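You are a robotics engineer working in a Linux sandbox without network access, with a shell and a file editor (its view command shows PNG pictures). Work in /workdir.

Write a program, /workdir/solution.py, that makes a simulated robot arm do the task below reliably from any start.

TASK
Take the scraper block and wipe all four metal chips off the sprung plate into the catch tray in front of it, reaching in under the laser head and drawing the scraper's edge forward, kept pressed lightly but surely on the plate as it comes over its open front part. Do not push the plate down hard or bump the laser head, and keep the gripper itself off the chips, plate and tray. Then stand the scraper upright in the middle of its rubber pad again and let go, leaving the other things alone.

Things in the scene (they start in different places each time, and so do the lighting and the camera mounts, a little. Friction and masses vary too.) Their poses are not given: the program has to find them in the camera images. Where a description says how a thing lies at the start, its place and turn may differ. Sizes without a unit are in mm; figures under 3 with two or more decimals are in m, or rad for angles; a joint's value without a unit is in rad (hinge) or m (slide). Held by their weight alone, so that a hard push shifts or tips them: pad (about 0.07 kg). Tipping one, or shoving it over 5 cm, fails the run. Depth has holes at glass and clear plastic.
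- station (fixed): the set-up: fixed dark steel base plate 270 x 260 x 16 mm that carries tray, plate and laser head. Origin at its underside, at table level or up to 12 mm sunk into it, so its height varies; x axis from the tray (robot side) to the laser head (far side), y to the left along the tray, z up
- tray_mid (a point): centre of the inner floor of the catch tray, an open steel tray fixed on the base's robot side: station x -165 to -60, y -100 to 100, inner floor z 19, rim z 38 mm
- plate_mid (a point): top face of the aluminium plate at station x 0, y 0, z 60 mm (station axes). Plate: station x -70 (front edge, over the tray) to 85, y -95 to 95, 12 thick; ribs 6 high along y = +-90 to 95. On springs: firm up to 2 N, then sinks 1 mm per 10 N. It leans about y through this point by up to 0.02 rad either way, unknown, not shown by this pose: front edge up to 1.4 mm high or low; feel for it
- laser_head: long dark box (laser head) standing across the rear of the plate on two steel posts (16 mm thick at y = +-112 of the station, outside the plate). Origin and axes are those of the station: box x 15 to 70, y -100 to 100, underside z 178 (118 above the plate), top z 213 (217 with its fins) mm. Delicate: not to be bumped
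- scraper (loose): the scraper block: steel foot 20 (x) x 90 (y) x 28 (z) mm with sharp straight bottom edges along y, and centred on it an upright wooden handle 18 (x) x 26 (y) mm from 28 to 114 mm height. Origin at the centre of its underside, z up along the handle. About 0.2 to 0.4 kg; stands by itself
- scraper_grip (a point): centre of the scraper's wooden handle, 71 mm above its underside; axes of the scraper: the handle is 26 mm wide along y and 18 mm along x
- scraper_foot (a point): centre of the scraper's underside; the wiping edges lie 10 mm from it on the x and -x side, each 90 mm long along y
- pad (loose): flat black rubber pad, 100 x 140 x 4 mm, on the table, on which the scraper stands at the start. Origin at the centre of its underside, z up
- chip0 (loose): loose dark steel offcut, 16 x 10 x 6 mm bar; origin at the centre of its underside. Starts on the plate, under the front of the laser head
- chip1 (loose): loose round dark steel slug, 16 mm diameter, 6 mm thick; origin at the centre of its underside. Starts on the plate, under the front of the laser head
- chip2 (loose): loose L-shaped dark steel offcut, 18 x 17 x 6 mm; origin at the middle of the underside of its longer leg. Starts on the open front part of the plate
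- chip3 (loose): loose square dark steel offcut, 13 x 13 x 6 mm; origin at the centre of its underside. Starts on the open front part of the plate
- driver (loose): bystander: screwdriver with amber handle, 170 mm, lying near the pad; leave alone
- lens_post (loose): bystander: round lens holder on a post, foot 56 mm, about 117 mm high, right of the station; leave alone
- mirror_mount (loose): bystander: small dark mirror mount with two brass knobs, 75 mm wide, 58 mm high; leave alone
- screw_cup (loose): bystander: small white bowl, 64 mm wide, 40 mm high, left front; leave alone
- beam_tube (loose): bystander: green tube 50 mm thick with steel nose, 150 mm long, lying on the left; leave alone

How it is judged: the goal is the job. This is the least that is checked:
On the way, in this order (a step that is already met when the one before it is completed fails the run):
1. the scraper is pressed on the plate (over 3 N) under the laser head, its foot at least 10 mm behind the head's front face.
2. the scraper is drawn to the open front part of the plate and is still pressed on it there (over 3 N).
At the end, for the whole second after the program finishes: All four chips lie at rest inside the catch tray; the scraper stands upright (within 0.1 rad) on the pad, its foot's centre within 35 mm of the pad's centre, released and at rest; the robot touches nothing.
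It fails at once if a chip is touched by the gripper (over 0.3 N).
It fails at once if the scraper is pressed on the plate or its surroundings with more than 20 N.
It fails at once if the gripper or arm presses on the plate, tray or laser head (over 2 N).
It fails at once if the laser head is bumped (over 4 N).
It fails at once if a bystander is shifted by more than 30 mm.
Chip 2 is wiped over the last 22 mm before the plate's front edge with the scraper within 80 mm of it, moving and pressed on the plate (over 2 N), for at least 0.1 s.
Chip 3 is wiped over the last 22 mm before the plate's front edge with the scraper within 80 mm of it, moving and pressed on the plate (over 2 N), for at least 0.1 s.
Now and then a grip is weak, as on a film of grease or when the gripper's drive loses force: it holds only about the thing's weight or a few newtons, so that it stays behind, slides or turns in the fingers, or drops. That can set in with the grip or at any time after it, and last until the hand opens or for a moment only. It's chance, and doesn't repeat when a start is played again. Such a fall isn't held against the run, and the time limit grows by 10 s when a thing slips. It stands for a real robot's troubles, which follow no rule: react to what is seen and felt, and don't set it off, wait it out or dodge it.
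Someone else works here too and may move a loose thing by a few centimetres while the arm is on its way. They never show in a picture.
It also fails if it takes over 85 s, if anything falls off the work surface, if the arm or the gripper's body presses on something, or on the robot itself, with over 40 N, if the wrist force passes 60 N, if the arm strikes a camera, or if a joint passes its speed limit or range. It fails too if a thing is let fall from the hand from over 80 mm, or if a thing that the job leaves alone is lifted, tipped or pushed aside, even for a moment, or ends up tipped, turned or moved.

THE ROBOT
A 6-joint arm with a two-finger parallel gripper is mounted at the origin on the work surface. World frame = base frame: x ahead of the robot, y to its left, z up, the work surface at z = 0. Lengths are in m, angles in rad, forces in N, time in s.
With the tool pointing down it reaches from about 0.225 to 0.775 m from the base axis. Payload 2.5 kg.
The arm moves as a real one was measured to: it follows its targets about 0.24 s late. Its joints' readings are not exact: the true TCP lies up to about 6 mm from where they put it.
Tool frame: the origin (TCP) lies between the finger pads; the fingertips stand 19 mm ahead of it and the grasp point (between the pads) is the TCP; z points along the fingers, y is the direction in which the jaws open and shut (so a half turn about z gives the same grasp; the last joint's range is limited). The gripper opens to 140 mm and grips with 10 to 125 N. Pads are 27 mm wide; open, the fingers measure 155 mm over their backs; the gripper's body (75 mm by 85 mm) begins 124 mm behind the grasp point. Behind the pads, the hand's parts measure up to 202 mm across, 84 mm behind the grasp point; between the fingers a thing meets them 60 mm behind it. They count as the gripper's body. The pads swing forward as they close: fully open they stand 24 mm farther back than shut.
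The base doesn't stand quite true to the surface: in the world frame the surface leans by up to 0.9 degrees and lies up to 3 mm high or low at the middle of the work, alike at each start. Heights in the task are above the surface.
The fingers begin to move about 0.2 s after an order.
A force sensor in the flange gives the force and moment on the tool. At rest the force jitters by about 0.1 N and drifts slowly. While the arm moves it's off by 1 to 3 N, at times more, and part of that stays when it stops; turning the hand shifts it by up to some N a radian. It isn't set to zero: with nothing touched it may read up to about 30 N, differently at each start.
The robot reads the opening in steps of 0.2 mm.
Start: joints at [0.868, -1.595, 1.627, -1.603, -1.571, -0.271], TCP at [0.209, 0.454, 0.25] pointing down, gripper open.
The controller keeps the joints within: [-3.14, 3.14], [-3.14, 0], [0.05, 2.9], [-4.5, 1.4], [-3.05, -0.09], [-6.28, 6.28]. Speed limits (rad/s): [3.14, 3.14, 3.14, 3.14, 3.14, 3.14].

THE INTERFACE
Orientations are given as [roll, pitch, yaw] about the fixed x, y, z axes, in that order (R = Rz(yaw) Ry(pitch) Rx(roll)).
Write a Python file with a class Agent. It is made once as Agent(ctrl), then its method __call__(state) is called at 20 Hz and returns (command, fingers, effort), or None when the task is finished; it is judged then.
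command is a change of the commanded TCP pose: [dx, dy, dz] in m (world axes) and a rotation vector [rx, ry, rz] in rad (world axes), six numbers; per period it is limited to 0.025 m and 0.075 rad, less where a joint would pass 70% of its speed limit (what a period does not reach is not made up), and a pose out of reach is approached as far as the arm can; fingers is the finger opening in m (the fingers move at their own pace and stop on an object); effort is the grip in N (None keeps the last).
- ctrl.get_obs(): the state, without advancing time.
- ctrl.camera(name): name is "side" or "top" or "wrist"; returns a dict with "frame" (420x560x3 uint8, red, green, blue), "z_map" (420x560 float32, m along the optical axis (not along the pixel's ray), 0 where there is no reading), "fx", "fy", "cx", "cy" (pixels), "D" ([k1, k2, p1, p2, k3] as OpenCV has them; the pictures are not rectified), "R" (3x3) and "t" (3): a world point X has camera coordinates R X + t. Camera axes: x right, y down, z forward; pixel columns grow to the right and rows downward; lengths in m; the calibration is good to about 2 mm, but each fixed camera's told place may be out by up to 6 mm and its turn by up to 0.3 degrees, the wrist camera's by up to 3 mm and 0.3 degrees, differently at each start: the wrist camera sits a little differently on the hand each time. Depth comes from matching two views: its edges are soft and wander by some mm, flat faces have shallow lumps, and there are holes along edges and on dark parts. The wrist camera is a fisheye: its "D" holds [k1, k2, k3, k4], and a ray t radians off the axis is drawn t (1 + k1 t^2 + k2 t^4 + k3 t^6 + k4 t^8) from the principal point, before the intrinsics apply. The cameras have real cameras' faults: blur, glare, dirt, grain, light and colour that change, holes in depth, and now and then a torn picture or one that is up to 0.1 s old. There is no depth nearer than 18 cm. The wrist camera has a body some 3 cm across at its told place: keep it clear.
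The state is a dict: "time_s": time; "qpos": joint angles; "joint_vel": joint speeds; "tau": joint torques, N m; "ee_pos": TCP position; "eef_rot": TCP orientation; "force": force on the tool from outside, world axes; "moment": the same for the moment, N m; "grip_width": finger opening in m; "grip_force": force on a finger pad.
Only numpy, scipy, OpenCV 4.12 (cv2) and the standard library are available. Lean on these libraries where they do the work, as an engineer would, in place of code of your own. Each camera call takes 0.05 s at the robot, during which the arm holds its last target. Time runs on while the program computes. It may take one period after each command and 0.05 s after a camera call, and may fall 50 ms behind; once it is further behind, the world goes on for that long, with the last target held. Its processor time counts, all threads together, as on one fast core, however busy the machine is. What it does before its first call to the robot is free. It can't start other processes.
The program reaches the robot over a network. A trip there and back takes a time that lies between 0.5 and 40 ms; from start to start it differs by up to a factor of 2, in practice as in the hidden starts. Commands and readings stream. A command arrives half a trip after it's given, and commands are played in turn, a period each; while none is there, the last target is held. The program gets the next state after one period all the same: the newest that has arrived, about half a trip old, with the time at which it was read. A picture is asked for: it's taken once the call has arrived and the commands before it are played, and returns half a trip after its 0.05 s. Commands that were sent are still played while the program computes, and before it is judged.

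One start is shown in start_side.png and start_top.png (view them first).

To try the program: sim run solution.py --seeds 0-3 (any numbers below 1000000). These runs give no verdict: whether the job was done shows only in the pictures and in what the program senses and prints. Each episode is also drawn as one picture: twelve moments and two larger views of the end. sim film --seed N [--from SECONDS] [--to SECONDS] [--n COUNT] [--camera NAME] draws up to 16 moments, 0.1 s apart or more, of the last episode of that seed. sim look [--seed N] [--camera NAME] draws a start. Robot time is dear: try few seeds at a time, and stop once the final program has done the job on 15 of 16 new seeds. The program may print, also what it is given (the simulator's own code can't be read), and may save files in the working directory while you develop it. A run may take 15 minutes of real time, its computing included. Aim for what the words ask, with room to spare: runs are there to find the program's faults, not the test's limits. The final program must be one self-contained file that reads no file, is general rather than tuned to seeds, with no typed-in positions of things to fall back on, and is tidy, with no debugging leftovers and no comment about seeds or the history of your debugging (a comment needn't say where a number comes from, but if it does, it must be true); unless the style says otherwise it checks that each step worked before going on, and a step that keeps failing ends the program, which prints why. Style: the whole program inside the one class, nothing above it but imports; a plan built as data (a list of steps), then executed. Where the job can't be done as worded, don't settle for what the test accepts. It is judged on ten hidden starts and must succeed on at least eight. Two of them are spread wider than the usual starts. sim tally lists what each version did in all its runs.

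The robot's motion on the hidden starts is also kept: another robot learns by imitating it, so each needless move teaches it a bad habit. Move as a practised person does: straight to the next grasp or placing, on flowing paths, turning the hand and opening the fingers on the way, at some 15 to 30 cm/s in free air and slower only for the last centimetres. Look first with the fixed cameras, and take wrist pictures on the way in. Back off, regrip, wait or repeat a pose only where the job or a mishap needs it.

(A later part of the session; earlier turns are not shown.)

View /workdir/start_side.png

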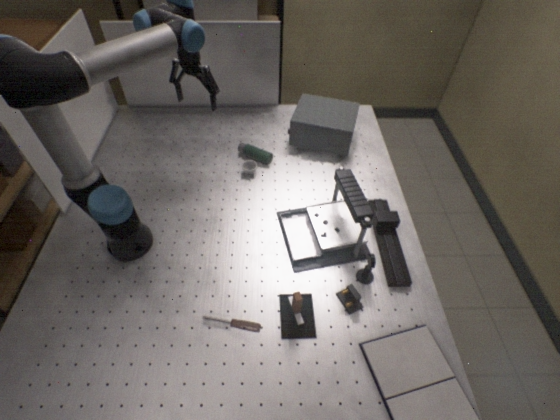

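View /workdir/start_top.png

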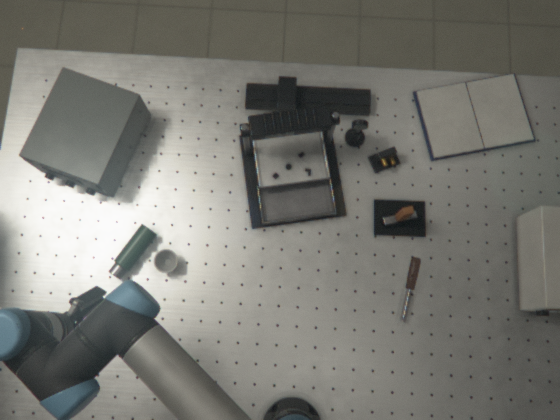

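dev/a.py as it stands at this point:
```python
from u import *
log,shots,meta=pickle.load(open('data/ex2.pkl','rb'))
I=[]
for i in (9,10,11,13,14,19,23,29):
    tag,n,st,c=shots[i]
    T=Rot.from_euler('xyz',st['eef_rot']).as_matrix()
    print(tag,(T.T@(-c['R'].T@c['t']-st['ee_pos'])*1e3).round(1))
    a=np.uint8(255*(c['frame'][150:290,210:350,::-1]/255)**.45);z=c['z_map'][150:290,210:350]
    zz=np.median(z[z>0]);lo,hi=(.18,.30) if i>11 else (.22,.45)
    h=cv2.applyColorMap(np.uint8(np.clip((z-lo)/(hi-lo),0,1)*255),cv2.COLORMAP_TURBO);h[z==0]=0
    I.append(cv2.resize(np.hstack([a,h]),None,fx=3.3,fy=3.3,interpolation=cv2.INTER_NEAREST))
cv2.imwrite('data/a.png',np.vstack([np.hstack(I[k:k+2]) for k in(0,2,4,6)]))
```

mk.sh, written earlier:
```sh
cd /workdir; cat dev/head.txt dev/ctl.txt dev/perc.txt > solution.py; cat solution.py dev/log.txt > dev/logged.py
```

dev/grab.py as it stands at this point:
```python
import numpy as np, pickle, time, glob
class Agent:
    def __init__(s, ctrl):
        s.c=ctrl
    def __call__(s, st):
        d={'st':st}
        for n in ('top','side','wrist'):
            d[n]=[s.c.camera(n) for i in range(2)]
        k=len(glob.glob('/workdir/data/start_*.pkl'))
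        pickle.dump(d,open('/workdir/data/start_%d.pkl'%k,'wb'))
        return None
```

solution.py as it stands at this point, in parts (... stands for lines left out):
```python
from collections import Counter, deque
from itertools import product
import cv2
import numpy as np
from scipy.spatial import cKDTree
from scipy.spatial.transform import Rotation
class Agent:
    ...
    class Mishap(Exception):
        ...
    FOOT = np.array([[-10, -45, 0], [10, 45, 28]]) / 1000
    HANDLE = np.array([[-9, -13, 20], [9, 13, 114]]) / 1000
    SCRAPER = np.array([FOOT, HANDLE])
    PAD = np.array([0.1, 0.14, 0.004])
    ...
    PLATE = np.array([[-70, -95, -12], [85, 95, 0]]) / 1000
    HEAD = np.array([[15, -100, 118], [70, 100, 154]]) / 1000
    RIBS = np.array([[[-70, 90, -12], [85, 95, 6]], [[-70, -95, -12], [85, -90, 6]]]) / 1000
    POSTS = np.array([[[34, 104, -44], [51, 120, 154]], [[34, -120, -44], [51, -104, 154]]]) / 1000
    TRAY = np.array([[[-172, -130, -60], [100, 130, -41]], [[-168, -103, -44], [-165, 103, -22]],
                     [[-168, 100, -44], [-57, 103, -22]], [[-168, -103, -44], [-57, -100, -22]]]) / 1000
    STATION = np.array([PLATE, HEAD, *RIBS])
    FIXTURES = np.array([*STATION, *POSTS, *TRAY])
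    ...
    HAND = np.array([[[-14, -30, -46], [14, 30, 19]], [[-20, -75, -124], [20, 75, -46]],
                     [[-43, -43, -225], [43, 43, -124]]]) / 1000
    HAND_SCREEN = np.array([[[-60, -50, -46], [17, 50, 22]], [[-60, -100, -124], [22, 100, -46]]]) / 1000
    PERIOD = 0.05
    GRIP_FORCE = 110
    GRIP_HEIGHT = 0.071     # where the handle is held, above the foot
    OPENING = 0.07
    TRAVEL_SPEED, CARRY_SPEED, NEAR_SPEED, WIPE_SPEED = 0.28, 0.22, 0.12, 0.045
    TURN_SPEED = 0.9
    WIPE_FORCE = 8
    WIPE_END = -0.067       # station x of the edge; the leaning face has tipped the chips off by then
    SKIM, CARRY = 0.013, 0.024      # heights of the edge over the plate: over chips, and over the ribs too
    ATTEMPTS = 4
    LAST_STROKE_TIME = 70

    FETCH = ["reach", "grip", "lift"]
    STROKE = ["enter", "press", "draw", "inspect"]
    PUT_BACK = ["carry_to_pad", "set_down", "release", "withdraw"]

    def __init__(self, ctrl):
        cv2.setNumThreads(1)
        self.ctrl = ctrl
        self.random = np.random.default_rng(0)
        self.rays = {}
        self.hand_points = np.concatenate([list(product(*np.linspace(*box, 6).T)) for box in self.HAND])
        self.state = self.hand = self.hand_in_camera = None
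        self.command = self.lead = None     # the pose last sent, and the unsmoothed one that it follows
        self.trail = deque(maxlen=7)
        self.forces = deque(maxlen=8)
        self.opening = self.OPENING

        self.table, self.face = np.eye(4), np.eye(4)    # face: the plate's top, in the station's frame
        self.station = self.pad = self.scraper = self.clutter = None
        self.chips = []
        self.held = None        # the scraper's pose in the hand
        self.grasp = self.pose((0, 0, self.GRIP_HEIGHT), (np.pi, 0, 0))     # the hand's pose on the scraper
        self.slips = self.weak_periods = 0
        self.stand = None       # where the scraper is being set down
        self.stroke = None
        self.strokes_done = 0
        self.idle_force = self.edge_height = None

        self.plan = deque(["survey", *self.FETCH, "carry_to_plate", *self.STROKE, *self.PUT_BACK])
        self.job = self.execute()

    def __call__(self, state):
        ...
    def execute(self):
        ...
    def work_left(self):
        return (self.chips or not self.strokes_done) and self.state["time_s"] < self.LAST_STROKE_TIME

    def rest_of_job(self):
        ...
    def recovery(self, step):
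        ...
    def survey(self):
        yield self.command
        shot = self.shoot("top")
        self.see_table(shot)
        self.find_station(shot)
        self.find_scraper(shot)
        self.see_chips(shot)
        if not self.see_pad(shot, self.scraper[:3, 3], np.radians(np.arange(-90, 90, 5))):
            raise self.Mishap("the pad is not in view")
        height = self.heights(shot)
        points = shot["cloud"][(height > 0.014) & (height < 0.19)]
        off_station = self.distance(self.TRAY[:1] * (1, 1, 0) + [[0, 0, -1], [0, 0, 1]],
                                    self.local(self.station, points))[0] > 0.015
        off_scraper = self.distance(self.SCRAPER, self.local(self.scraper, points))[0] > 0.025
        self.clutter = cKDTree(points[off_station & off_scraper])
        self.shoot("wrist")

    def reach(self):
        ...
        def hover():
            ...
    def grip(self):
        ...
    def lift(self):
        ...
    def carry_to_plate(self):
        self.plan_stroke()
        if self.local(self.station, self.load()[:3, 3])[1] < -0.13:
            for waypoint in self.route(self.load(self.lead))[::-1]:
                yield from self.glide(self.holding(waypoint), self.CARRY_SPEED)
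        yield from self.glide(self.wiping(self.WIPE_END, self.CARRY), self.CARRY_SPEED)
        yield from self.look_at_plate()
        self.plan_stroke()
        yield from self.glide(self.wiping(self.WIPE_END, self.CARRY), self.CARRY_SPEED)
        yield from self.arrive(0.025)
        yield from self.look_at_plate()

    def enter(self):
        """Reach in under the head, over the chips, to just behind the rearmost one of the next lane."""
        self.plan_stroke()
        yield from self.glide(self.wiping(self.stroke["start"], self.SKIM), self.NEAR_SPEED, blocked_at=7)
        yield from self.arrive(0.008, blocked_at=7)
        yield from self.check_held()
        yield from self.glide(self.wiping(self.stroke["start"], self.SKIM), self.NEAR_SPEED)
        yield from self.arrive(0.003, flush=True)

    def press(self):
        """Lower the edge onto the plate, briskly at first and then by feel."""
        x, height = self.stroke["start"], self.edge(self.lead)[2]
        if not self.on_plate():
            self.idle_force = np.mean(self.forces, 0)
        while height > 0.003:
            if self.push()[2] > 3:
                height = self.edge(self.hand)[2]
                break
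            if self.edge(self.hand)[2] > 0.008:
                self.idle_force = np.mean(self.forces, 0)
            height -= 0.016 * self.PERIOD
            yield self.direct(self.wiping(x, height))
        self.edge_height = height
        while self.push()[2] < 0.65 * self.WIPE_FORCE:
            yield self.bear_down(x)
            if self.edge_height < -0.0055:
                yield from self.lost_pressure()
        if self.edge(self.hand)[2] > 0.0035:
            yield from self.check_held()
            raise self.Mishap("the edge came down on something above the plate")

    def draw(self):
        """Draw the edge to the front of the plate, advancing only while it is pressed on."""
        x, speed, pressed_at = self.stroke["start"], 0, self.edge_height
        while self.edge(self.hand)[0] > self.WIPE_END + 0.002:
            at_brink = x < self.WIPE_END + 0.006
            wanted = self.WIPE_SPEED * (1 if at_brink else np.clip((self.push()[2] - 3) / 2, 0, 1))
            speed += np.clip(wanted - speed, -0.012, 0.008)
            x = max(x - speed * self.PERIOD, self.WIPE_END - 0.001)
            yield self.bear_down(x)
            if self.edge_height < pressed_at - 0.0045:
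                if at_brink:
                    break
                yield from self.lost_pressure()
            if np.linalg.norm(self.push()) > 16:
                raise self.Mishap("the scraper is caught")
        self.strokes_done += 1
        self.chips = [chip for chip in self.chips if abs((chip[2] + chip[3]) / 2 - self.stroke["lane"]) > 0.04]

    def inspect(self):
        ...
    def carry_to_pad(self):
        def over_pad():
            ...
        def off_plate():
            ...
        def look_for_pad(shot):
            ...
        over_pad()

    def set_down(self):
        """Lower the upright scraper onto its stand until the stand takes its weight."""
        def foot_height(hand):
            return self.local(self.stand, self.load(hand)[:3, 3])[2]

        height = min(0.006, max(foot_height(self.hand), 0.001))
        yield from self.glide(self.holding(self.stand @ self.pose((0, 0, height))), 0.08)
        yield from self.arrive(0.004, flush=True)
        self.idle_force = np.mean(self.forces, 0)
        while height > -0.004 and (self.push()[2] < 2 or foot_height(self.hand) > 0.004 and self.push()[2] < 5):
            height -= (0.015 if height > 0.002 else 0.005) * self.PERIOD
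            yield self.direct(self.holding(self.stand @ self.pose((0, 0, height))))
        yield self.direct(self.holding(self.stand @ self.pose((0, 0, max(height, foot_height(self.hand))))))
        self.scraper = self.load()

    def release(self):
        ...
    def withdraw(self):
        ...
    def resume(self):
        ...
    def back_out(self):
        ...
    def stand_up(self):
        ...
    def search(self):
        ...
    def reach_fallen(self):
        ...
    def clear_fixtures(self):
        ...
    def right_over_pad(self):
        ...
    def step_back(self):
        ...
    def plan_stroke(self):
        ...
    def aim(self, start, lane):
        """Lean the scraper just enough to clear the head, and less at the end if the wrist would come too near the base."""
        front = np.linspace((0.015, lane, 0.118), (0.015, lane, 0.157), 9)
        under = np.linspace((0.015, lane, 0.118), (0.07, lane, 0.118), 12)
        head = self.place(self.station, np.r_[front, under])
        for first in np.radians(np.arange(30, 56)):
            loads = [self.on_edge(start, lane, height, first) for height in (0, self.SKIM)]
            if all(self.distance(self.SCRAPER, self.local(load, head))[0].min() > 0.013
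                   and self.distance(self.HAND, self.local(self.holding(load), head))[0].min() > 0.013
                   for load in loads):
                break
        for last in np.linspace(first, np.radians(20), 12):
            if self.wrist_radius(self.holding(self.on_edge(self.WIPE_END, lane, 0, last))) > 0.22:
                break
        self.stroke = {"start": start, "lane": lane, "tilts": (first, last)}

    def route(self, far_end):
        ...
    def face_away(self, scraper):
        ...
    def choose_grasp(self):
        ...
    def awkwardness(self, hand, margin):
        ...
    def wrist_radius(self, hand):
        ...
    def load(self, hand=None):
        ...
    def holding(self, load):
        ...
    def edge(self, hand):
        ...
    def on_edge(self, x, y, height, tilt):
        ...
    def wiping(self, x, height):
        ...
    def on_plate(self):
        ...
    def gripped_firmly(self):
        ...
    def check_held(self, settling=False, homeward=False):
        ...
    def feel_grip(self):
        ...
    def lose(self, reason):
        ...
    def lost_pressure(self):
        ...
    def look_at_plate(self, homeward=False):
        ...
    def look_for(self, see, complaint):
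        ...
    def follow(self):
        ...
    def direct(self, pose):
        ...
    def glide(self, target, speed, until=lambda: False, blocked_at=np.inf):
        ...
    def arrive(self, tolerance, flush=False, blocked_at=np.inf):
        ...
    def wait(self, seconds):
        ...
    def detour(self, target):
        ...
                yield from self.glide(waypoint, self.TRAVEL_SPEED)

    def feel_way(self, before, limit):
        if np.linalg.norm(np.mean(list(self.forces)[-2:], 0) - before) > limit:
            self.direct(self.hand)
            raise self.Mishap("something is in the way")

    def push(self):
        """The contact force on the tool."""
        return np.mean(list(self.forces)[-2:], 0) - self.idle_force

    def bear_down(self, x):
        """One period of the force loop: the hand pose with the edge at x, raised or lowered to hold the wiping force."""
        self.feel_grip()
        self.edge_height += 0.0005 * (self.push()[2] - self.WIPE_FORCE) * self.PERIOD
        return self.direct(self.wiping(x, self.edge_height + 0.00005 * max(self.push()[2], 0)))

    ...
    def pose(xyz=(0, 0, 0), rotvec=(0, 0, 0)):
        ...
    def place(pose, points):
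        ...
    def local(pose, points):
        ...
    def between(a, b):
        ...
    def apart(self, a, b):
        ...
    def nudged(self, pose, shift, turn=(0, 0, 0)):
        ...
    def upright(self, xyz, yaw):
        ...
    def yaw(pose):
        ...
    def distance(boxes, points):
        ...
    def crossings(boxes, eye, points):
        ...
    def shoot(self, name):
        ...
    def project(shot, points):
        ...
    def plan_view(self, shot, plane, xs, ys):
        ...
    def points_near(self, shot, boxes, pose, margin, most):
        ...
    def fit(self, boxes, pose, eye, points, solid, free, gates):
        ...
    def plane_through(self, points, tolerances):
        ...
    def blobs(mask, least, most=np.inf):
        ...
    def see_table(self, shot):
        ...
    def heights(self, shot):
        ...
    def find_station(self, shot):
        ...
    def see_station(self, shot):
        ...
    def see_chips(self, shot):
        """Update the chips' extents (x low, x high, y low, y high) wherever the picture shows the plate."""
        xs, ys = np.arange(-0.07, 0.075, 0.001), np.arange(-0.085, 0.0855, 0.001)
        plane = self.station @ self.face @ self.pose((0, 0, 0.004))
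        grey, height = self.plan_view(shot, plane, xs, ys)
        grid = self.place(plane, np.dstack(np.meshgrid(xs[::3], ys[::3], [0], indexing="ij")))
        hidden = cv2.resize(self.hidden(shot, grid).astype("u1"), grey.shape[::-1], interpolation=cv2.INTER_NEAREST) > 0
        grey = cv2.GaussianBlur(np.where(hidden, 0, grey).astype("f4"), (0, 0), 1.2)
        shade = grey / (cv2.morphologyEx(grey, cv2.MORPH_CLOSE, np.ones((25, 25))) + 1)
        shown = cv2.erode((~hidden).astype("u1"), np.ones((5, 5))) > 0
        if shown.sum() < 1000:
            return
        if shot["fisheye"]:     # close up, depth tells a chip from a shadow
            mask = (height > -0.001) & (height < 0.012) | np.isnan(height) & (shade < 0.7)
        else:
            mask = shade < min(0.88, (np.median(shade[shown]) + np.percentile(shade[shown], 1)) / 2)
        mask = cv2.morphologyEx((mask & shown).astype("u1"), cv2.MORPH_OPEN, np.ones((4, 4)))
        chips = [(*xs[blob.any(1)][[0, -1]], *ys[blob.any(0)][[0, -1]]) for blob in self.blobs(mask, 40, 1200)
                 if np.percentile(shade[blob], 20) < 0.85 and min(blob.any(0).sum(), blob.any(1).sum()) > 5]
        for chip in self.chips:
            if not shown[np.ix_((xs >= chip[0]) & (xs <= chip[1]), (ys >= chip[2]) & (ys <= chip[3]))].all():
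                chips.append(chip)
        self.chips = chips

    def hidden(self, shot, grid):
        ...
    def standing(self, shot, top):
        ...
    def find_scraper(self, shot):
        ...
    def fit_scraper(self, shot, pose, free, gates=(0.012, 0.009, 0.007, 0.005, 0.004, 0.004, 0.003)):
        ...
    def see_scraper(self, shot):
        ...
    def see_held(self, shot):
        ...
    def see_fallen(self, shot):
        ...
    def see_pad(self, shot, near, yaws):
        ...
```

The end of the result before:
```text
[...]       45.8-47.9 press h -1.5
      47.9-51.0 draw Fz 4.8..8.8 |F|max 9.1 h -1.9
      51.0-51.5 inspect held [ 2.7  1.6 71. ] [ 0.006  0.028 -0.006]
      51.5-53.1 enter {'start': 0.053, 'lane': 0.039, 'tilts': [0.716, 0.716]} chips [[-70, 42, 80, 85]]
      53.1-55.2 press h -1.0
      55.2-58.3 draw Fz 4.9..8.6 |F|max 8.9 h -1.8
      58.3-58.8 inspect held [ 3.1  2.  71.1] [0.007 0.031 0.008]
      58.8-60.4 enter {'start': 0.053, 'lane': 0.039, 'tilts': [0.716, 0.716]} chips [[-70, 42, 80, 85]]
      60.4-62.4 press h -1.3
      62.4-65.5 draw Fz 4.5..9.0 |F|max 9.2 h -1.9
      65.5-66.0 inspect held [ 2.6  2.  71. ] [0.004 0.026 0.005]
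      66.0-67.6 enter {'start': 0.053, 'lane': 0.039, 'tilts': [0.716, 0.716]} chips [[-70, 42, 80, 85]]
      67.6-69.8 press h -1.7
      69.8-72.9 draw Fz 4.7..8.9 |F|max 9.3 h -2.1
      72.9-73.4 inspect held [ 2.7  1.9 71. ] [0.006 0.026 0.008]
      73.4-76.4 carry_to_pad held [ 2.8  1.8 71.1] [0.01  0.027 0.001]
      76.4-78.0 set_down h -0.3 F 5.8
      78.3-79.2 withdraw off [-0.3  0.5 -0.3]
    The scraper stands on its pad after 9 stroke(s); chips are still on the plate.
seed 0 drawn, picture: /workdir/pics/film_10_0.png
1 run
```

```bash
cd /workdir; cat > dev/lg.py <<'E'
import pickle,sys,numpy as np
np.set_printoptions(suppress=True,linewidth=200)
L,_=pickle.load(open('data/run%03d/log.pkl'%int(sys.argv[1]),'rb'));a,b,k=float(sys.argv[2]),float(sys.argv[3]),int(sys.argv[4]) if len(sys.argv)>4 else 1
for i,(st,step,c,idle,e) in enumerate(L):
    if a<=st['time_s']<=b and i%k==0:
        p=L[max(i-1,0)][0];v=np.linalg.norm(st['ee_pos']-p['ee_pos'])/max(st['time_s']-p['time_s'],1e-3)
        print('%.2f %-14s v%3d'%(st['time_s'],step,v*1e3),(st['ee_pos']*1e3).round().astype(int),(st['force']-(0 if idle is None else idle)).round(1),None if e is None else (e*1e3).round(1),round(st['grip_width']*1e3,1),round(st['grip_force']))
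E
python dev/lg.py 0 0 17 2; python dev/lg.py 0 73 81 2
```

View /workdir/pics/film_10_0.png

```text
0.00 survey         v  0 [209 454 250] [ 2.9  4.8 -8. ] None 140.0 0
0.22 reach          v  0 [209 454 250] [ 2.9  5.  -8. ] None 139.1 0
0.32 reach          v  8 [209 454 250] [ 2.4  4.6 -7.9] None 115.6 0
0.42 reach          v 45 [210 450 250] [ 2.   5.6 -8.6] None 90.6 0
0.52 reach          v103 [213 442 249] [ 2.6  6.3 -8.9] None 70.3 0
0.62 reach          v172 [219 428 248] [ 2.1  6.3 -8.4] None 70.0 0
0.72 reach          v226 [226 408 246] [ 2.9  5.7 -9.1] None 70.0 0
0.82 reach          v255 [234 384 244] [ 2.4  5.6 -7.4] None 70.0 0
0.92 reach          v268 [243 359 241] [ 4.3  4.5 -9.3] None 70.0 0
1.02 reach          v274 [252 334 239] [ 5.4  4.8 -8.4] None 70.0 0
1.12 reach          v277 [261 308 236] [ 4.2  5.4 -8.5] None 70.0 0
1.22 reach          v278 [270 281 234] [ 6.9  4.7 -9.2] None 70.0 0
1.32 reach          v278 [279 255 231] [ 4.8  4.6 -9.3] None 70.0 0
1.42 reach          v278 [288 229 228] [ 5.7  4.1 -9.3] None 70.0 0
1.52 reach          v277 [297 203 225] [ 6.9  4.4 -8. ] None 70.0 0
1.62 reach          v277 [306 177 223] [ 7.2  3.5 -7.3] None 70.0 0
1.72 reach          v277 [315 151 220] [ 8.6  4.5 -8.8] None 70.0 0
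1.82 reach          v277 [324 124 217] [ 8.1  3.  -9.2] None 70.0 0
1.92 reach          v277 [333  98 215] [ 9.5  2.5 -7.9] None 70.0 0
2.02 reach          v277 [342  72 212] [ 8.4  2.1 -8. ] None 70.0 0
2.12 reach          v277 [351  46 209] [ 7.8  1.3 -7.5] None 70.0 0
2.22 reach          v278 [360  20 207] [ 7.7  0.1 -8.6] None 70.0 0
2.32 reach          v278 [369  -7 204] [ 9.1  1.6 -7.2] None 70.0 0
2.42 reach          v278 [378 -33 202] [10.1  0.5 -8.2] None 70.0 0
2.52 reach          v278 [386 -59 199] [ 9.6 -0.3 -8.3] None 70.0 0
2.62 reach          v278 [395 -85 197] [10.2 -0.2 -8.4] None 70.0 0
2.72 reach          v279 [ 404 -112  194] [10.4  1.1 -9.5] None 70.0 0
2.82 reach          v279 [ 413 -138  192] [11.  -1.  -7.7] None 70.0 0
2.98 reach          v230 [ 426 -177  188] [11.2 -2.1 -8.6] None 70.0 0
3.08 reach          v227 [ 433 -198  186] [10.8 -1.2 -7.9] None 70.0 0
3.17 reach          v255 [ 440 -222  184] [10.2 -2.9 -8.6] None 70.0 0
3.27 reach          v255 [ 448 -246  183] [11.4 -3.6 -7.7] None 70.0 0
3.38 reach          v217 [ 455 -268  182] [11.3 -5.1 -8.7] None 70.0 0
3.53 reach          v111 [ 461 -291  181] [11.9 -4.7 -9.4] None 70.0 0
3.63 reach          v 58 [ 463 -298  179] [11.3 -6.  -9.2] None 70.0 0
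3.73 reach          v 48 [ 464 -301  176] [11.7 -4.8 -8.4] None 70.0 0
3.83 reach          v 75 [ 464 -302  170] [11.5 -5.7 -6.9] None 70.0 0
3.93 reach          v111 [ 464 -303  159] [10.3 -4.7 -8.4] None 70.0 0
4.03 reach          v134 [ 464 -304  146] [10.7 -5.1 -7.3] None 70.0 0
4.13 reach          v144 [ 464 -304  132] [11.8 -7.3 -7.8] None 70.0 0
4.23 reach          v145 [ 463 -304  118] [11.6 -6.9 -7.9] None 70.0 0
4.33 reach          v127 [ 463 -304  104] [10.7 -5.5 -8.6] None 70.0 0
4.43 reach          v 95 [ 462 -305   94] [11.4 -4.8 -8.2] None 70.0 0
4.60 grip           v 47 [ 462 -305   84] [11.6 -5.3 -8.2] None 70.0 0
4.70 grip           v 18 [ 462 -304   82] [11.  -5.2 -7.7] None 70.0 0
4.80 grip           v  8 [ 462 -305   81] [11.3 -5.4 -8.5] None 70.0 0
4.90 grip           v  4 [ 462 -305   81] [11.4 -5.4 -8.5] None 49.7 0
5.00 grip           v  5 [ 462 -304   80] [16.1  5.1 -8.8] None 25.5 39
5.10 lift           v  0 [ 462 -305   81] [11.  -1.8 -2.1] [ -70.1 -453.6  -43.4] 24.6 107
5.26 lift           v  0 [ 462 -305   81] [10.6 -1.9 -1.3] [ -70.2 -453.7  -43.4] 24.6 107
5.36 lift           v  3 [ 462 -304   81] [11.3 -4.3 -9.2] [ -70.4 -453.7  -43.2] 24.6 107
5.46 lift           v 16 [ 461 -304   82] [ 10.9  -6.2 -12. ] [ -70.7 -453.7  -42.1] 24.6 107
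5.56 lift           v 36 [ 461 -304   85] [ 11.4  -5.3 -12.1] [ -70.7 -453.7  -38.9] 24.6 107
5.66 carry_to_plate v 53 [ 462 -305   90] [ 12.   -5.6 -12.3] [ -70.5 -454.2  -34.2] 24.6 107
5.82 carry_to_plate v 49 [ 462 -305   99] [ 11.3  -5.  -12.2] [ -70.4 -454.3  -25.4] 24.6 107
5.92 carry_to_plate v 54 [ 462 -305  104] [ 11.9  -6.5 -12.5] [ -70.6 -454.3  -20.3] 24.6 107
6.02 carry_to_plate v 80 [ 462 -305  111] [ 10.9  -4.7 -12.8] [ -70.6 -454.3  -12.9] 24.6 107
6.12 carry_to_plate v109 [ 462 -304  121] [ 11.2  -5.8 -12.9] [ -70.5 -454.1   -2.6] 24.6 107
6.22 carry_to_plate v126 [ 462 -302  133] [ 11.3  -7.9 -11.9] [ -70.5 -451.8    9.5] 24.6 107
6.32 carry_to_plate v131 [ 463 -295  145] [ 10.5  -6.9 -10.8] [ -70.5 -445.2   20.7] 24.6 107
6.42 carry_to_plate v149 [ 465 -284  152] [  9.5  -6.3 -12. ] [ -70.6 -433.4   28.6] 24.6 107
6.52 carry_to_plate v178 [ 468 -267  157] [ 10.5  -6.9 -12.3] [ -70.8 -416.8   32.9] 24.6 107
6.62 carry_to_plate v197 [ 471 -248  159] [ 10.8  -4.9 -11.4] [ -70.9 -397.6   35.1] 24.6 107
6.72 carry_to_plate v207 [ 475 -228  160] [ 11.2  -6.4 -11.3] [ -71.2 -377.1   36.1] 24.6 107
6.82 carry_to_plate v212 [ 478 -207  160] [ 11.7  -6.2 -12.4] [ -71.4 -356.    36.7] 24.6 107
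6.92 carry_to_plate v214 [ 481 -186  160] [ 10.1  -5.4 -11.4] [ -71.8 -334.6   37. ] 24.6 107
7.02 carry_to_plate v215 [ 485 -165  160] [ 11.3  -5.8 -11.7] [ -72.1 -313.2   37.2] 24.6 107
7.12 carry_to_plate v215 [ 488 -143  160] [ 11.3  -4.6 -11.1] [ -72.4 -291.7   37.3] 24.6 107
7.22 carry_to_plate v216 [ 492 -122  160] [ 11.   -4.6 -11.9] [ -72.7 -270.1   37.4] 24.6 107
7.32 carry_to_plate v215 [ 495 -101  160] [ 11.7  -5.2 -11.6] [ -73.  -248.6   37.6] 24.6 107
7.42 carry_to_plate v215 [498 -79 160] [ 10.3  -5.7 -11.6] [ -73.2 -227.1   37.4] 24.6 107
7.52 carry_to_plate v214 [501 -58 160] [ 12.4  -5.5 -11.6] [ -73.1 -205.8   36.7] 24.6 107
7.62 carry_to_plate v214 [502 -37 158] [ 12.5  -5.3 -11.4] [ -72.5 -184.6   35.1] 24.6 107
7.72 carry_to_plate v214 [503 -15 156] [ 12.2  -4.9 -10.7] [ -71.5 -163.6   32.8] 24.6 107
7.82 carry_to_plate v215 [503   6 153] [11.9 -5.3 -9.7] [ -70.3 -142.8   30. ] 24.6 107
7.92 carry_to_plate v215 [503  27 150] [11.  -3.  -8.3] [ -63.7 -113.9   27.2] 24.6 107
8.07 carry_to_plate v178 [501  59 145] [11.5 -3.  -8.6] [-61.  -83.2  24.1] 24.6 107
8.18 carry_to_plate v150 [499  74 143] [10.3 -4.1 -6.9] [-60.3 -68.4  23.5] 24.6 107
8.28 enter          v129 [496  87 141] [11.  -4.  -6.3] [-61.6 -54.9  22.8] 24.6 107
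8.44 enter          v 63 [490 100 138] [ 9.5 -4.1 -6.2] [-64.5 -42.   22.6] 24.6 107
8.54 enter          v 25 [489 103 138] [10.  -3.6 -6. ] [-65.4 -39.2  22.8] 24.6 107
8.64 enter          v 20 [490 104 138] [ 8.9 -4.8 -5.5] [-63.8 -38.   22.8] 24.6 107
8.74 enter          v 53 [494 104 137] [ 9.5 -3.9 -5.6] [-59.1 -37.6  22.5] 24.6 107
8.84 enter          v 84 [502 103 136] [ 9.1 -3.9 -5.6] [-51.3 -37.4  21.8] 24.6 107
8.94 enter          v103 [512 102 135] [ 8.1 -4.8 -5.7] [-41.2 -37.4  20.9] 24.6 107
9.04 enter          v113 [523 100 134] [ 9.3 -4.2 -5.4] [-30.1 -37.4  19.9] 24.6 107
9.14 enter          v118 [534  99 133] [10.4 -3.9 -5.2] [-18.4 -37.5  18.7] 24.6 107
9.24 enter          v120 [546  97 132] [ 9.7 -3.8 -5.7] [ -6.4 -37.6  17.5] 24.6 107
9.34 enter          v120 [558  96 131] [11.2 -3.8 -5.9] [  5.6 -37.7  16.3] 24.6 107
9.44 enter          v112 [569  94 129] [ 9.5 -3.5 -4.7] [ 17.1 -37.8  15.1] 24.6 107
9.54 enter          v 90 [579  93 128] [10.1 -4.6 -6.4] [ 26.7 -37.9  14. ] 24.6 107
9.64 enter          v 62 [586  92 127] [11.1 -5.5 -5.3] [ 33.7 -38.   13.2] 24.6 107
9.80 enter          v 28 [591  91 127] [10.2 -4.2 -5.5] [ 39.  -38.7  12.7] 24.6 107
9.90 press          v 10 [592  91 126] [-0.8  0.3  0.5] [ 40.3 -38.7  12.4] 24.6 107
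10.00 press          v  6 [593  91 126] [-0.7 -0.4  0.1] [ 41.  -38.5  12.2] 24.6 107
10.10 press          v  9 [593  91 125] [-0.   0.4  0.6] [ 41.3 -38.3  11.5] 24.6 107
10.20 press          v 12 [594  91 124] [-0.  -0.1 -0.6] [ 41.4 -38.1  10.3] 24.6 107
10.30 press          v 14 [594  91 123] [ 0.6 -0.4  0.1] [ 41.5 -38.1   8.9] 24.6 107
10.40 press          v 15 [594  91 121] [ 0.1  0.7 -0.1] [ 41.5 -38.1   7.4] 24.6 107
10.50 press          v 15 [594  91 120] [0.2 0.8 0.1] [ 41.6 -38.    5.8] 24.6 107
10.60 press          v 15 [594  91 118] [0.7 0.2 0.4] [ 41.5 -38.    4.2] 24.6 107
10.70 press          v 11 [594  91 117] [1.  0.2 0.3] [ 41.5 -38.    3. ] 24.6 107
10.80 press          v  7 [594  91 116] [-0.   0.2  0.1] [ 41.5 -38.    2.1] 24.6 107
10.90 press          v  5 [594  91 115] [0.3 0.6 0.5] [ 41.5 -38.    1.5] 24.6 107
11.00 press          v  4 [594  91 115] [ 0.7  0.6 -0.8] [ 41.5 -38.    1. ] 24.6 107
11.10 press          v  4 [594  91 115] [ 0.1 -0.3 -0.5] [ 41.6 -38.    0.6] 24.6 107
11.20 press          v  4 [594  91 114] [-0.1  0.2 -0.8] [ 41.6 -38.    0.2] 24.6 107
11.30 press          v  4 [594  91 114] [-0.6 -0.1 -0.6] [ 41.6 -38.   -0.3] 24.6 107
11.40 press          v  2 [594  91 113] [-0.9  0.1  1. ] [ 41.6 -38.   -0.6] 24.6 107
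11.50 press          v  2 [594  91 113] [-1.   0.5  1.4] [ 41.8 -38.   -0.8] 24.6 107
11.60 press          v  2 [594  91 113] [-1.1  0.5  3.1] [ 41.9 -38.   -1. ] 24.6 108
11.70 press          v  1 [594  91 113] [-1.   0.4  3.9] [ 42.  -38.   -1.2] 24.6 108
11.80 press          v  1 [594  91 113] [-0.4  0.6  5.2] [ 42.1 -38.   -1.3] 24.6 108
11.90 draw           v  1 [594  91 112] [-0.4  0.3  5.3] [ 42.2 -38.   -1.4] 24.6 108
12.00 draw           v  1 [594  91 112] [-0.1  0.4  5.7] [ 42.2 -38.   -1.5] 24.6 108
12.10 draw           v  7 [593  91 112] [ 1.7 -0.1  4.7] [ 41.6 -38.   -1.5] 24.6 108
12.20 draw           v 19 [592  91 112] [2.1 0.2 5.6] [ 39.9 -38.   -1.6] 24.6 108
12.30 draw           v 29 [589  92 112] [1.3 0.7 5.2] [ 37.2 -38.   -1.7] 24.6 108
12.40 draw           v 36 [586  92 112] [1.1 0.1 5.3] [ 33.7 -38.   -1.7] 24.6 108
12.50 draw           v 40 [582  93 112] [3.3 0.5 6.4] [ 29.7 -38.   -1.8] 24.6 108
12.60 draw           v 43 [577  93 112] [2.9 0.5 6.7] [ 25.4 -38.   -1.8] 24.6 108
12.70 draw           v 43 [573  94 112] [ 2.4 -0.1  6.6] [ 21.1 -38.   -1.8] 24.6 108
12.80 draw           v 44 [569  94 112] [2.8 0.7 6.7] [ 16.7 -38.   -1.9] 24.6 108
12.90 draw           v 44 [564  95 112] [ 2.1 -0.2  6.9] [ 12.2 -38.   -1.9] 24.6 108
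13.00 draw           v 44 [560  95 112] [ 2.9 -0.1  7.5] [  7.7 -38.   -1.9] 24.6 108
13.10 draw           v 44 [555  96 112] [2.5 0.8 6.6] [  3.3 -38.   -1.9] 24.6 108
13.20 draw           v 44 [551  97 112] [ 2.3 -0.2  7.9] [ -1.2 -38.   -1.9] 24.6 108
13.30 draw           v 44 [546  97 112] [ 2.4 -0.8  6.9] [ -5.7 -38.   -1.9] 24.6 108
13.40 draw           v 44 [542  98 112] [1.5 0.4 7.7] [-10.2 -38.   -1.9] 24.6 108
13.50 draw           v 44 [538  98 112] [2.3 0.5 8.1] [-14.6 -38.   -1.9] 24.6 108
13.60 draw           v 44 [533  99 112] [ 2.6 -0.4  8. ] [-19.1 -38.   -1.9] 24.6 108
13.70 draw           v 44 [529  99 112] [ 2.7 -0.3  7.7] [-23.6 -38.   -1.9] 24.6 108
13.80 draw           v 44 [524 100 112] [ 2.4 -0.4  8.7] [-28.1 -38.   -1.9] 24.6 108
13.90 draw           v 44 [520 101 112] [1.5 0.4 8.4] [-32.6 -38.   -1.9] 24.6 108
14.00 draw           v 45 [515 101 112] [3.2 0.8 8.5] [-37.1 -38.   -1.9] 24.6 108
14.10 draw           v 45 [511 102 112] [2.1 0.2 9.1] [-41.6 -38.   -1.9] 24.6 108
14.20 draw           v 45 [506 102 112] [2.4 0.  7.9] [-46.1 -38.   -1.9] 24.6 108
14.30 draw           v 45 [502 103 112] [2.4 0.1 8.2] [-50.6 -38.   -1.9] 24.6 108
14.40 draw           v 44 [497 103 112] [ 3.3 -1.2  8.2] [-55.1 -38.   -1.8] 24.6 108
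14.50 draw           v 44 [493 104 113] [2.3 0.8 8.9] [-59.6 -38.   -1.8] 24.6 108
14.60 draw           v 32 [489 104 113] [2.5 0.1 8.1] [-63.2 -38.   -1.8] 24.6 108
14.70 inspect        v 22 [487 105 112] [0.9 0.6 5.1] [-65.5 -37.9  -2.2] 24.4 110
14.80 inspect        v  8 [486 105 112] [ 2.  -0.1  5.7] [-66.6 -38.   -2.3] 24.4 110
14.90 inspect        v  6 [486 105 112] [ 1.8 -0.3  4.5] [-67.2 -38.   -2.1] 24.4 110
15.00 inspect        v 13 [485 105 113] [ 0.3  0.1 -0.8] [-67.8 -38.   -1.2] 24.4 109
15.10 inspect        v 35 [485 105 116] [ 0.1  0.9 -0.6] [-68.2 -38.    1.5] 24.4 109
15.20 enter          v 53 [485 105 121] [ 0.3 -0.5 -0.4] [-66.3 -38.7   7.6] 24.4 109
15.36 enter          v 45 [485 105 129] [ 0.2 -0.3 -1.4] [-65.8 -38.7  15.8] 24.4 109
15.46 enter          v 34 [486 105 133] [-0.2  0.5 -0.4] [-65.2 -38.4  19.3] 24.4 109
15.56 enter          v 36 [489 106 135] [-0.2 -1.2 -0.6] [-62.9 -37.2  21.6] 24.4 109
15.66 enter          v 57 [493 108 136] [ 0.8 -0.1 -1.6] [-58.4 -34.8  22.6] 24.4 109
15.76 enter          v 85 [501 111 136] [ 0.6  0.5 -1. ] [-51.4 -31.   22.6] 24.4 109
15.86 enter          v102 [510 115 135] [-0.3  0.7 -0.6] [-42.7 -26.3  22. ] 24.4 109
15.96 enter          v111 [520 119 134] [ 0.1  0.3 -0.4] [-33.  -21.   21.1] 24.4 109
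16.06 enter          v116 [531 123 133] [ 0.4  0.  -0.8] [-22.9 -15.4  20.1] 24.4 109
16.16 enter          v118 [542 127 132] [-0.1  0.2 -0.8] [-12.5  -9.7  19. ] 24.4 109
16.26 enter          v119 [553 132 130] [-0.5 -0.1 -0.7] [-2.1 -4.  17.9] 24.4 109
16.36 enter          v119 [564 136 129] [ 0.3 -0.4 -1. ] [ 8.4  1.8 16.7] 24.4 109
16.46 enter          v116 [575 140 128] [-0.1 -0.5  0.1] [18.7  7.5 15.5] 24.4 109
16.56 enter          v100 [584 144 126] [-0.2 -0.2 -0.7] [27.9 12.6 14.4] 24.4 109
16.66 enter          v 75 [592 147 125] [-0.1  0.3 -0.4] [35.1 16.6 13.5] 24.4 109
16.76 enter          v 46 [597 149 125] [ 0.  1. -1.] [39.7 19.1 12.6] 24.4 109
16.92 press          v 15 [600 151 124] [ 0.3 -0.8  0.2] [43.  21.  12.2] 24.4 109
73.09 inspect        v  6 [490 186 108] [ 2.6 -0.3  8. ] [-66.6  39.1  -2.1] 24.4 114
73.19 inspect        v  9 [489 186 108] [ 1.8 -0.2  5.2] [-67.1  39.1  -1.5] 24.4 114
73.29 inspect        v 18 [489 186 110] [ 0.7  0.1 -1.6] [-67.9  39.   -0.1] 24.4 113
73.39 inspect        v 46 [489 186 114] [-0.2 -1.1 -1.6] [-68.1  38.9   3.6] 24.4 113
73.61 carry_to_pad   v 51 [489 186 125] [-0.1  0.  -0.2] [-67.8  40.8  15. ] 24.4 113
73.71 carry_to_pad   v 27 [489 186 128] [0.9 0.2 0.4] [-67.8  40.5  17.9] 24.4 113
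73.81 carry_to_pad   v 42 [489 183 130] [-0.3  1.1 -1.2] [-67.9  37.9  20.1] 24.4 113
73.91 carry_to_pad   v 82 [490 176 133] [ 0.7  1.3 -2.3] [-67.8  31.2  21.4] 24.4 113
74.01 carry_to_pad   v135 [491 164 134] [-0.3  0.9 -1.6] [-67.7  19.3  21.8] 24.4 113
74.11 carry_to_pad   v178 [492 148 136] [ 1.   1.2 -1.8] [-67.5   2.7  22. ] 24.4 113
74.21 carry_to_pad   v200 [493 128 139] [ 0.2 -0.  -2.6] [-67.7 -16.5  22.2] 24.4 113
74.31 carry_to_pad   v210 [494 107 141] [ 0.7 -0.1 -3.7] [-68.3 -37.   22.8] 24.4 113
74.41 carry_to_pad   v215 [495  86 144] [ 1.3 -0.4 -3.2] [-69.3 -58.1  23.7] 24.4 113
74.51 carry_to_pad   v217 [496  65 146] [ 1.5  1.5 -3.4] [-70.5 -79.4  25. ] 24.4 113
74.61 carry_to_pad   v217 [497  43 149] [ 2.9 -0.7 -4.1] [ -71.9 -100.7   26.8] 24.4 113
74.71 carry_to_pad   v218 [497  21 152] [ 2.5  0.9 -6.3] [ -73.3 -122.1   28.9] 24.4 113
74.87 carry_to_pad   v213 [498 -12 156] [ 3.1 -1.2 -7.5] [ -74.5 -154.7   32.5] 24.4 113
74.97 carry_to_pad   v166 [497 -30 157] [ 1.6  0.2 -8. ] [ -75.8 -171.8   34.2] 24.4 113
75.07 carry_to_pad   v182 [496 -47 159] [ 1.7  0.5 -8. ] [ -76.7 -189.4   35.4] 24.4 113
75.17 carry_to_pad   v197 [494 -67 159] [ 2.   0.1 -7.4] [ -77.2 -208.7   36.1] 24.4 113
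75.27 carry_to_pad   v206 [492 -87 160] [ 1.9  0.7 -7. ] [ -77.6 -229.2   36.4] 24.4 113
75.37 carry_to_pad   v211 [ 489 -108  160] [ 2.1  0.5 -6.6] [ -77.9 -250.2   36.4] 24.4 113
75.47 carry_to_pad   v213 [ 486 -129  160] [ 1.6  0.1 -8.4] [ -78.1 -271.4   36.3] 24.4 113
75.57 carry_to_pad   v214 [ 484 -150  160] [ 1.8 -0.1 -7.5] [ -78.3 -292.8   36.1] 24.4 113
75.67 carry_to_pad   v214 [ 481 -171  160] [ 1.9 -0.1 -7.6] [ -78.6 -314.3   35.9] 24.4 113
75.77 carry_to_pad   v214 [ 478 -193  160] [ 0.9  1.6 -8. ] [ -78.8 -335.8   35.7] 24.4 113
75.87 carry_to_pad   v215 [ 475 -214  160] [ 0.9  1.  -7.3] [ -79.  -357.3   35.5] 24.4 113
75.97 carry_to_pad   v214 [ 472 -235  160] [ 0.8 -0.7 -7.6] [ -79.2 -378.7   35.3] 24.4 113
76.07 carry_to_pad   v199 [ 469 -256  159] [ 0.9  0.1 -7.3] [ -79.4 -399.1   34. ] 24.4 113
76.17 carry_to_pad   v171 [ 467 -273  155] [ 2.8 -1.  -7.1] [ -79.6 -416.3   29.3] 24.4 113
76.27 carry_to_pad   v150 [ 465 -285  146] [ 1.6 -0.8 -7.1] [ -79.9 -428.6   20.2] 24.4 113
76.37 set_down       v137 [ 464 -292  134] [ 2.5 -0.8 -7.3] [ -80.2 -435.6    8.1] 24.4 113
76.53 set_down       v 85 [ 463 -297  117] [ 1.  -0.4 -8.5] [ -80.5 -440.    -8.4] 24.4 113
76.62 set_down       v 56 [ 462 -298  111] [ 1.2  0.2 -7.1] [ -80.6 -441.1  -14.6] 24.4 113
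76.72 set_down       v 45 [ 462 -298  106] [ 1.1 -0.8 -7. ] [ -80.8 -441.9  -19.2] 24.4 113
76.83 set_down       v 48 [ 461 -299  102] [ 1.8 -0.3 -6.3] [ -81.3 -442.8  -23.9] 24.4 113
76.92 set_down       v 50 [ 460 -300   97] [ 1.2  0.3 -8.2] [ -82.  -443.9  -28.8] 24.4 113
77.03 set_down       v 42 [ 460 -301   93] [ 1.5 -0.2 -7.8] [ -82.8 -444.8  -33.1] 24.4 113
77.12 set_down       v 27 [ 459 -301   90] [ 0.8 -0.7  0.2] [ -83.3 -445.4  -36.2] 24.4 113
77.22 set_down       v 14 [ 459 -302   88] [0.6 0.9 0.6] [ -83.5 -445.8  -37.8] 24.4 113
77.33 set_down       v 11 [ 459 -302   87] [-0.4 -0.1  0.7] [ -83.6 -446.   -39. ] 24.4 113
77.42 set_down       v 12 [ 459 -302   85] [-0.3  0.2  0.2] [ -83.7 -446.1  -40.3] 24.4 113
77.53 set_down       v 13 [ 458 -302   84] [-0.2  0.2  0.3] [ -83.7 -446.1  -41.6] 24.4 113
77.62 set_down       v 11 [ 458 -302   83] [-0.5  0.1 -0.3] [ -83.7 -446.1  -42.8] 24.4 113
77.72 set_down       v  7 [ 458 -302   82] [-0.2 -0.2  0. ] [ -83.7 -446.1  -43.7] 24.4 113
77.83 set_down       v  6 [ 458 -302   81] [0.1 0.1 0.7] [ -83.7 -446.1  -44.3] 24.4 113
77.92 set_down       v  5 [ 458 -302   81] [ 0.6 -0.3  0.3] [ -83.7 -446.1  -44.9] 24.4 113
78.03 release        v  2 [ 459 -302   80] [-0.6  0.3  7.2] None 24.4 114
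78.12 release        v  0 [ 459 -302   80] [-1.4  0.6  8.2] None 24.4 114
78.22 release        v  0 [ 459 -302   80] [-1.3  0.7  6.3] None 24.4 114
78.33 withdraw       v  1 [ 459 -302   80] [ 0.5 -0.2  3.2] None 44.7 0
78.42 withdraw       v  0 [ 459 -302   81] [ 0.4 -0.1  3.5] None 55.0 0
78.53 withdraw       v 15 [ 459 -302   82] [-0.4 -0.5  3.1] None 55.0 0
78.62 withdraw       v 47 [ 459 -302   85] [-0.5 -0.4  2.5] None 55.0 0
78.72 withdraw       v 91 [ 459 -302   93] [0.6 0.6 3.2] None 55.0 0
78.83 withdraw       v135 [ 459 -302  106] [0.3 0.2 3. ] None 55.0 0
78.92 withdraw       v158 [ 459 -303  121] [0.  0.  3.3] None 55.0 0
79.03 withdraw       v147 [ 459 -303  137] [-0.7 -1.1  3.6] None 55.0 0
79.12 withdraw       v115 [ 459 -303  149] [0.1 0.2 3. ] None 55.0 0
```

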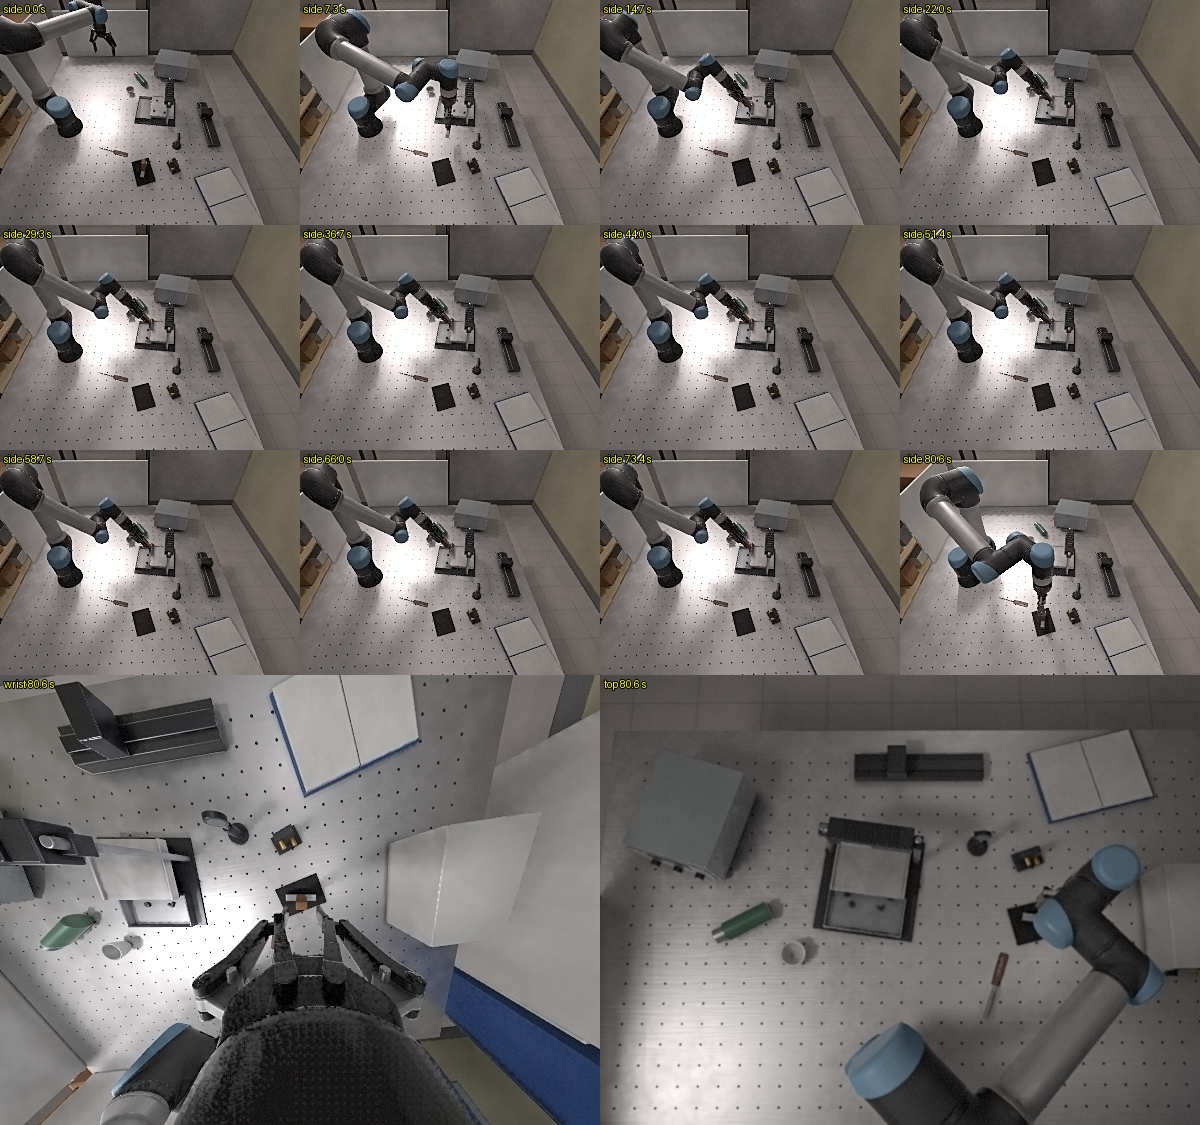

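```bash
cd /workdir; cat > dev/ed.py <<'E'
def edit(f,*pairs):
    p=open('/workdir/dev/'+f).read()
    for a,b in zip(pairs[::2],pairs[1::2]):
        assert p.count(a)==1,(p.count(a),a)
        p=p.replace(a,b)
    open('/workdir/dev/'+f,'w').write(p)
E
cat > dev/e1.py <<'E'
from ed import edit
edit('perc.txt',
"""        chips = [(*xs[blob.any(1)][[0, -1]], *ys[blob.any(0)][[0, -1]]) for blob in self.blobs(mask, 40, 1200)
                 if np.percentile(shade[blob], 20) < 0.85 and min(blob.any(0).sum(), blob.any(1).sum()) > 5]
        for chip in self.chips:
            if not shown[np.ix_((xs >= chip[0]) & (xs <= chip[1]), (ys >= chip[2]) & (ys <= chip[3]))].all():
                chips.append(chip)
        self.chips = chips
""","""        chips = [chip for chip in self.chips if shown[
            np.ix_((xs >= chip[0]) & (xs <= chip[1]), (ys >= chip[2]) & (ys <= chip[3]))].mean() < 0.6]
        for blob in self.blobs(mask, 40, 1200):
            along, across = xs[blob.any(1)], ys[blob.any(0)]
            thin, long = sorted((len(along), len(across)))
            if thin > 5 and long < 4.5 * thin and np.percentile(shade[blob], 20) < 0.85:
                chips.append((along[0], along[-1], across[0], across[-1]))
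        self.chips = chips
""")
edit('ctl.txt',
"""        points = shot["cloud"][(height > 0.014) & (height < 0.19)]
        off_station = self.distance(self.TRAY[:1] * (1, 1, 0) + [[0, 0, -1], [0, 0, 1]],
                                    self.local(self.station, points))[0] > 0.015
        off_scraper = self.distance(self.SCRAPER, self.local(self.scraper, points))[0] > 0.025
        self.clutter = cKDTree(points[off_station & off_scraper])
""","""        raised = cv2.morphologyEx(((height > 0.013) & (height < 0.19)).astype("u1"), cv2.MORPH_OPEN, np.ones((2, 2)))
        points = shot["cloud"][raised > 0]
        off_station = self.distance(self.FIXTURES, self.local(self.station, points))[0] > 0.03
        off_scraper = np.linalg.norm(self.local(self.scraper, points)[:, :2], axis=1) > 0.062
        self.clutter = cKDTree(points[off_station & off_scraper])
""",
"""        self.chips = [chip for chip in self.chips if abs((chip[2] + chip[3]) / 2 - self.stroke["lane"]) > 0.04]
""","""        self.chips = [chip for chip in self.chips
                      if abs((chip[2] + chip[3]) / 2 - self.stroke["lane"]) > self.FOOT[1, 1]]
""",
"    LAST_STROKE_TIME = 70\n","    MOST_STROKES, LAST_STROKE_TIME = 6, 68\n",
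"""        return (self.chips or not self.strokes_done) and self.state["time_s"] < self.LAST_STROKE_TIME
""","""        return (bool(self.chips or not self.strokes_done) and self.strokes_done < self.MOST_STROKES
                and self.state["time_s"] < self.LAST_STROKE_TIME)
""",
"0.0005 * (self.push()[2] - self.WIPE_FORCE)","0.00065 * (self.push()[2] - self.WIPE_FORCE)",
"while height > 0.003:","while height > 0.002:",
"height -= 0.016 * self.PERIOD","height -= 0.018 * self.PERIOD",
"self.NEAR_SPEED, blocked_at=7)\n        yield from self.arrive(0.008, blocked_at=7)","self.NEAR_SPEED, blocked_at=9)\n        yield from self.arrive(0.008, blocked_at=9)",
"last))) > 0.22","last))) > 0.21",
"height = min(0.006, max","height = min(0.004, max",
"""        if not self.on_plate():
            self.idle_force = np.mean(self.forces, 0)
""","""        if not self.on_plate():
            self.tare()
""",
"""            if self.edge(self.hand)[2] > 0.008:
                self.idle_force = np.mean(self.forces, 0)
""","""            if self.edge(self.hand)[2] > 0.008:
                self.tare()
""",
"""        self.idle_force = np.mean(self.forces, 0)
        while height > -0.004""","""        self.tare()
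        while height > -0.004""",
'''    def push(self):
        """The contact force on the tool."""
        return np.mean(list(self.forces)[-2:], 0) - self.idle_force
''','''    def hand_tilt(self):
        return np.arccos(np.clip(-self.hand[2, 2], -1, 1))

    def tare(self):
        self.idle_force, self.idle_tilt = np.mean(self.forces, 0), self.hand_tilt()

    def push(self):
        """The contact force on the tool. The sensor's zero shifts as the hand tilts, which is allowed for."""
        zero = self.idle_force
        if self.upright_force is not None and self.idle_tilt > 0.3:
            zero = self.upright_force + (zero - self.upright_force) * self.hand_tilt() / self.idle_tilt
        return np.mean(list(self.forces)[-2:], 0) - zero
''',
"self.idle_force = self.edge_height = None","self.idle_force = self.idle_tilt = self.upright_force = self.edge_height = None",
"""        yield from self.glide(self.wiping(self.WIPE_END, self.CARRY), self.CARRY_SPEED)
        yield from self.look_at_plate()
        self.plan_stroke()""","""        if self.hand_tilt() < 0.1:
            self.upright_force = np.mean(self.forces, 0)
        yield from self.glide(self.wiping(self.WIPE_END, self.CARRY), self.CARRY_SPEED)
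        yield from self.look_at_plate()
        self.plan_stroke()""")
E
cd dev; python e1.py; cd ..; sh dev/mk.sh; cat > dev/r.py <<'E'
import pickle,time,sys,glob
sys.path.insert(0,'/workdir')
from solution import *
np.set_printoptions(suppress=True,linewidth=200)
class C:
    def camera(s,n):return s.c
f=lambda T:'None' if T is None else str((T[:3,3]*1e3).round(1))+str(Rotation.from_matrix(T[:3,:3]).as_rotvec().round(3))
RAYS={}
def load(run,i):
    x=pickle.load(open('/workdir/data/run%03d/s%02d.pkl'%(run,i),'rb'));a=Agent(C());a.rays=RAYS;a.ctrl.c=x['raw'];st=a.state=x['state']
    a.hand=a.pose(st['ee_pos'],Rotation.from_euler('xyz',st['eef_rot']).as_rotvec());a.command=a.direct(a.hand)
    a.clutter=pickle.load(open('/workdir/data/run%03d/log.pkl'%run,'rb'))[1]
    if x['name'] not in RAYS:a.shoot(x['name'])
    for k,v in x['mem'].items():setattr(a,k,v)
    return a,a.shoot(x['name']),x
def count(run):return len(glob.glob('/workdir/data/run%03d/s*.pkl'%run))
E
cat > dev/a.py <<'E'
from r import *
for k in range(8):
    d=pickle.load(open('data/start_%d.pkl'%k,'rb'));a=Agent(C());a.ctrl.camera=lambda n:d[n][0];a(d['st']);a(d['st'])
    print(len(a.chips),[(w[:3,3]*1e3).round() for w in a.route(a.scraper)])
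E
python dev/a.py
```

```text
4 [array([503., -41.,  75.])]
4 [array([461., -87.,  86.])]
4 [array([540., -52.,  75.])]
4 [array([542.,  -1.,  78.])]
4 [array([541., -10.,  85.])]
4 [array([ 452., -130.,   80.])]
4 [array([584.,  47.,  70.])]
4 [array([ 444., -235.,   70.])]
```

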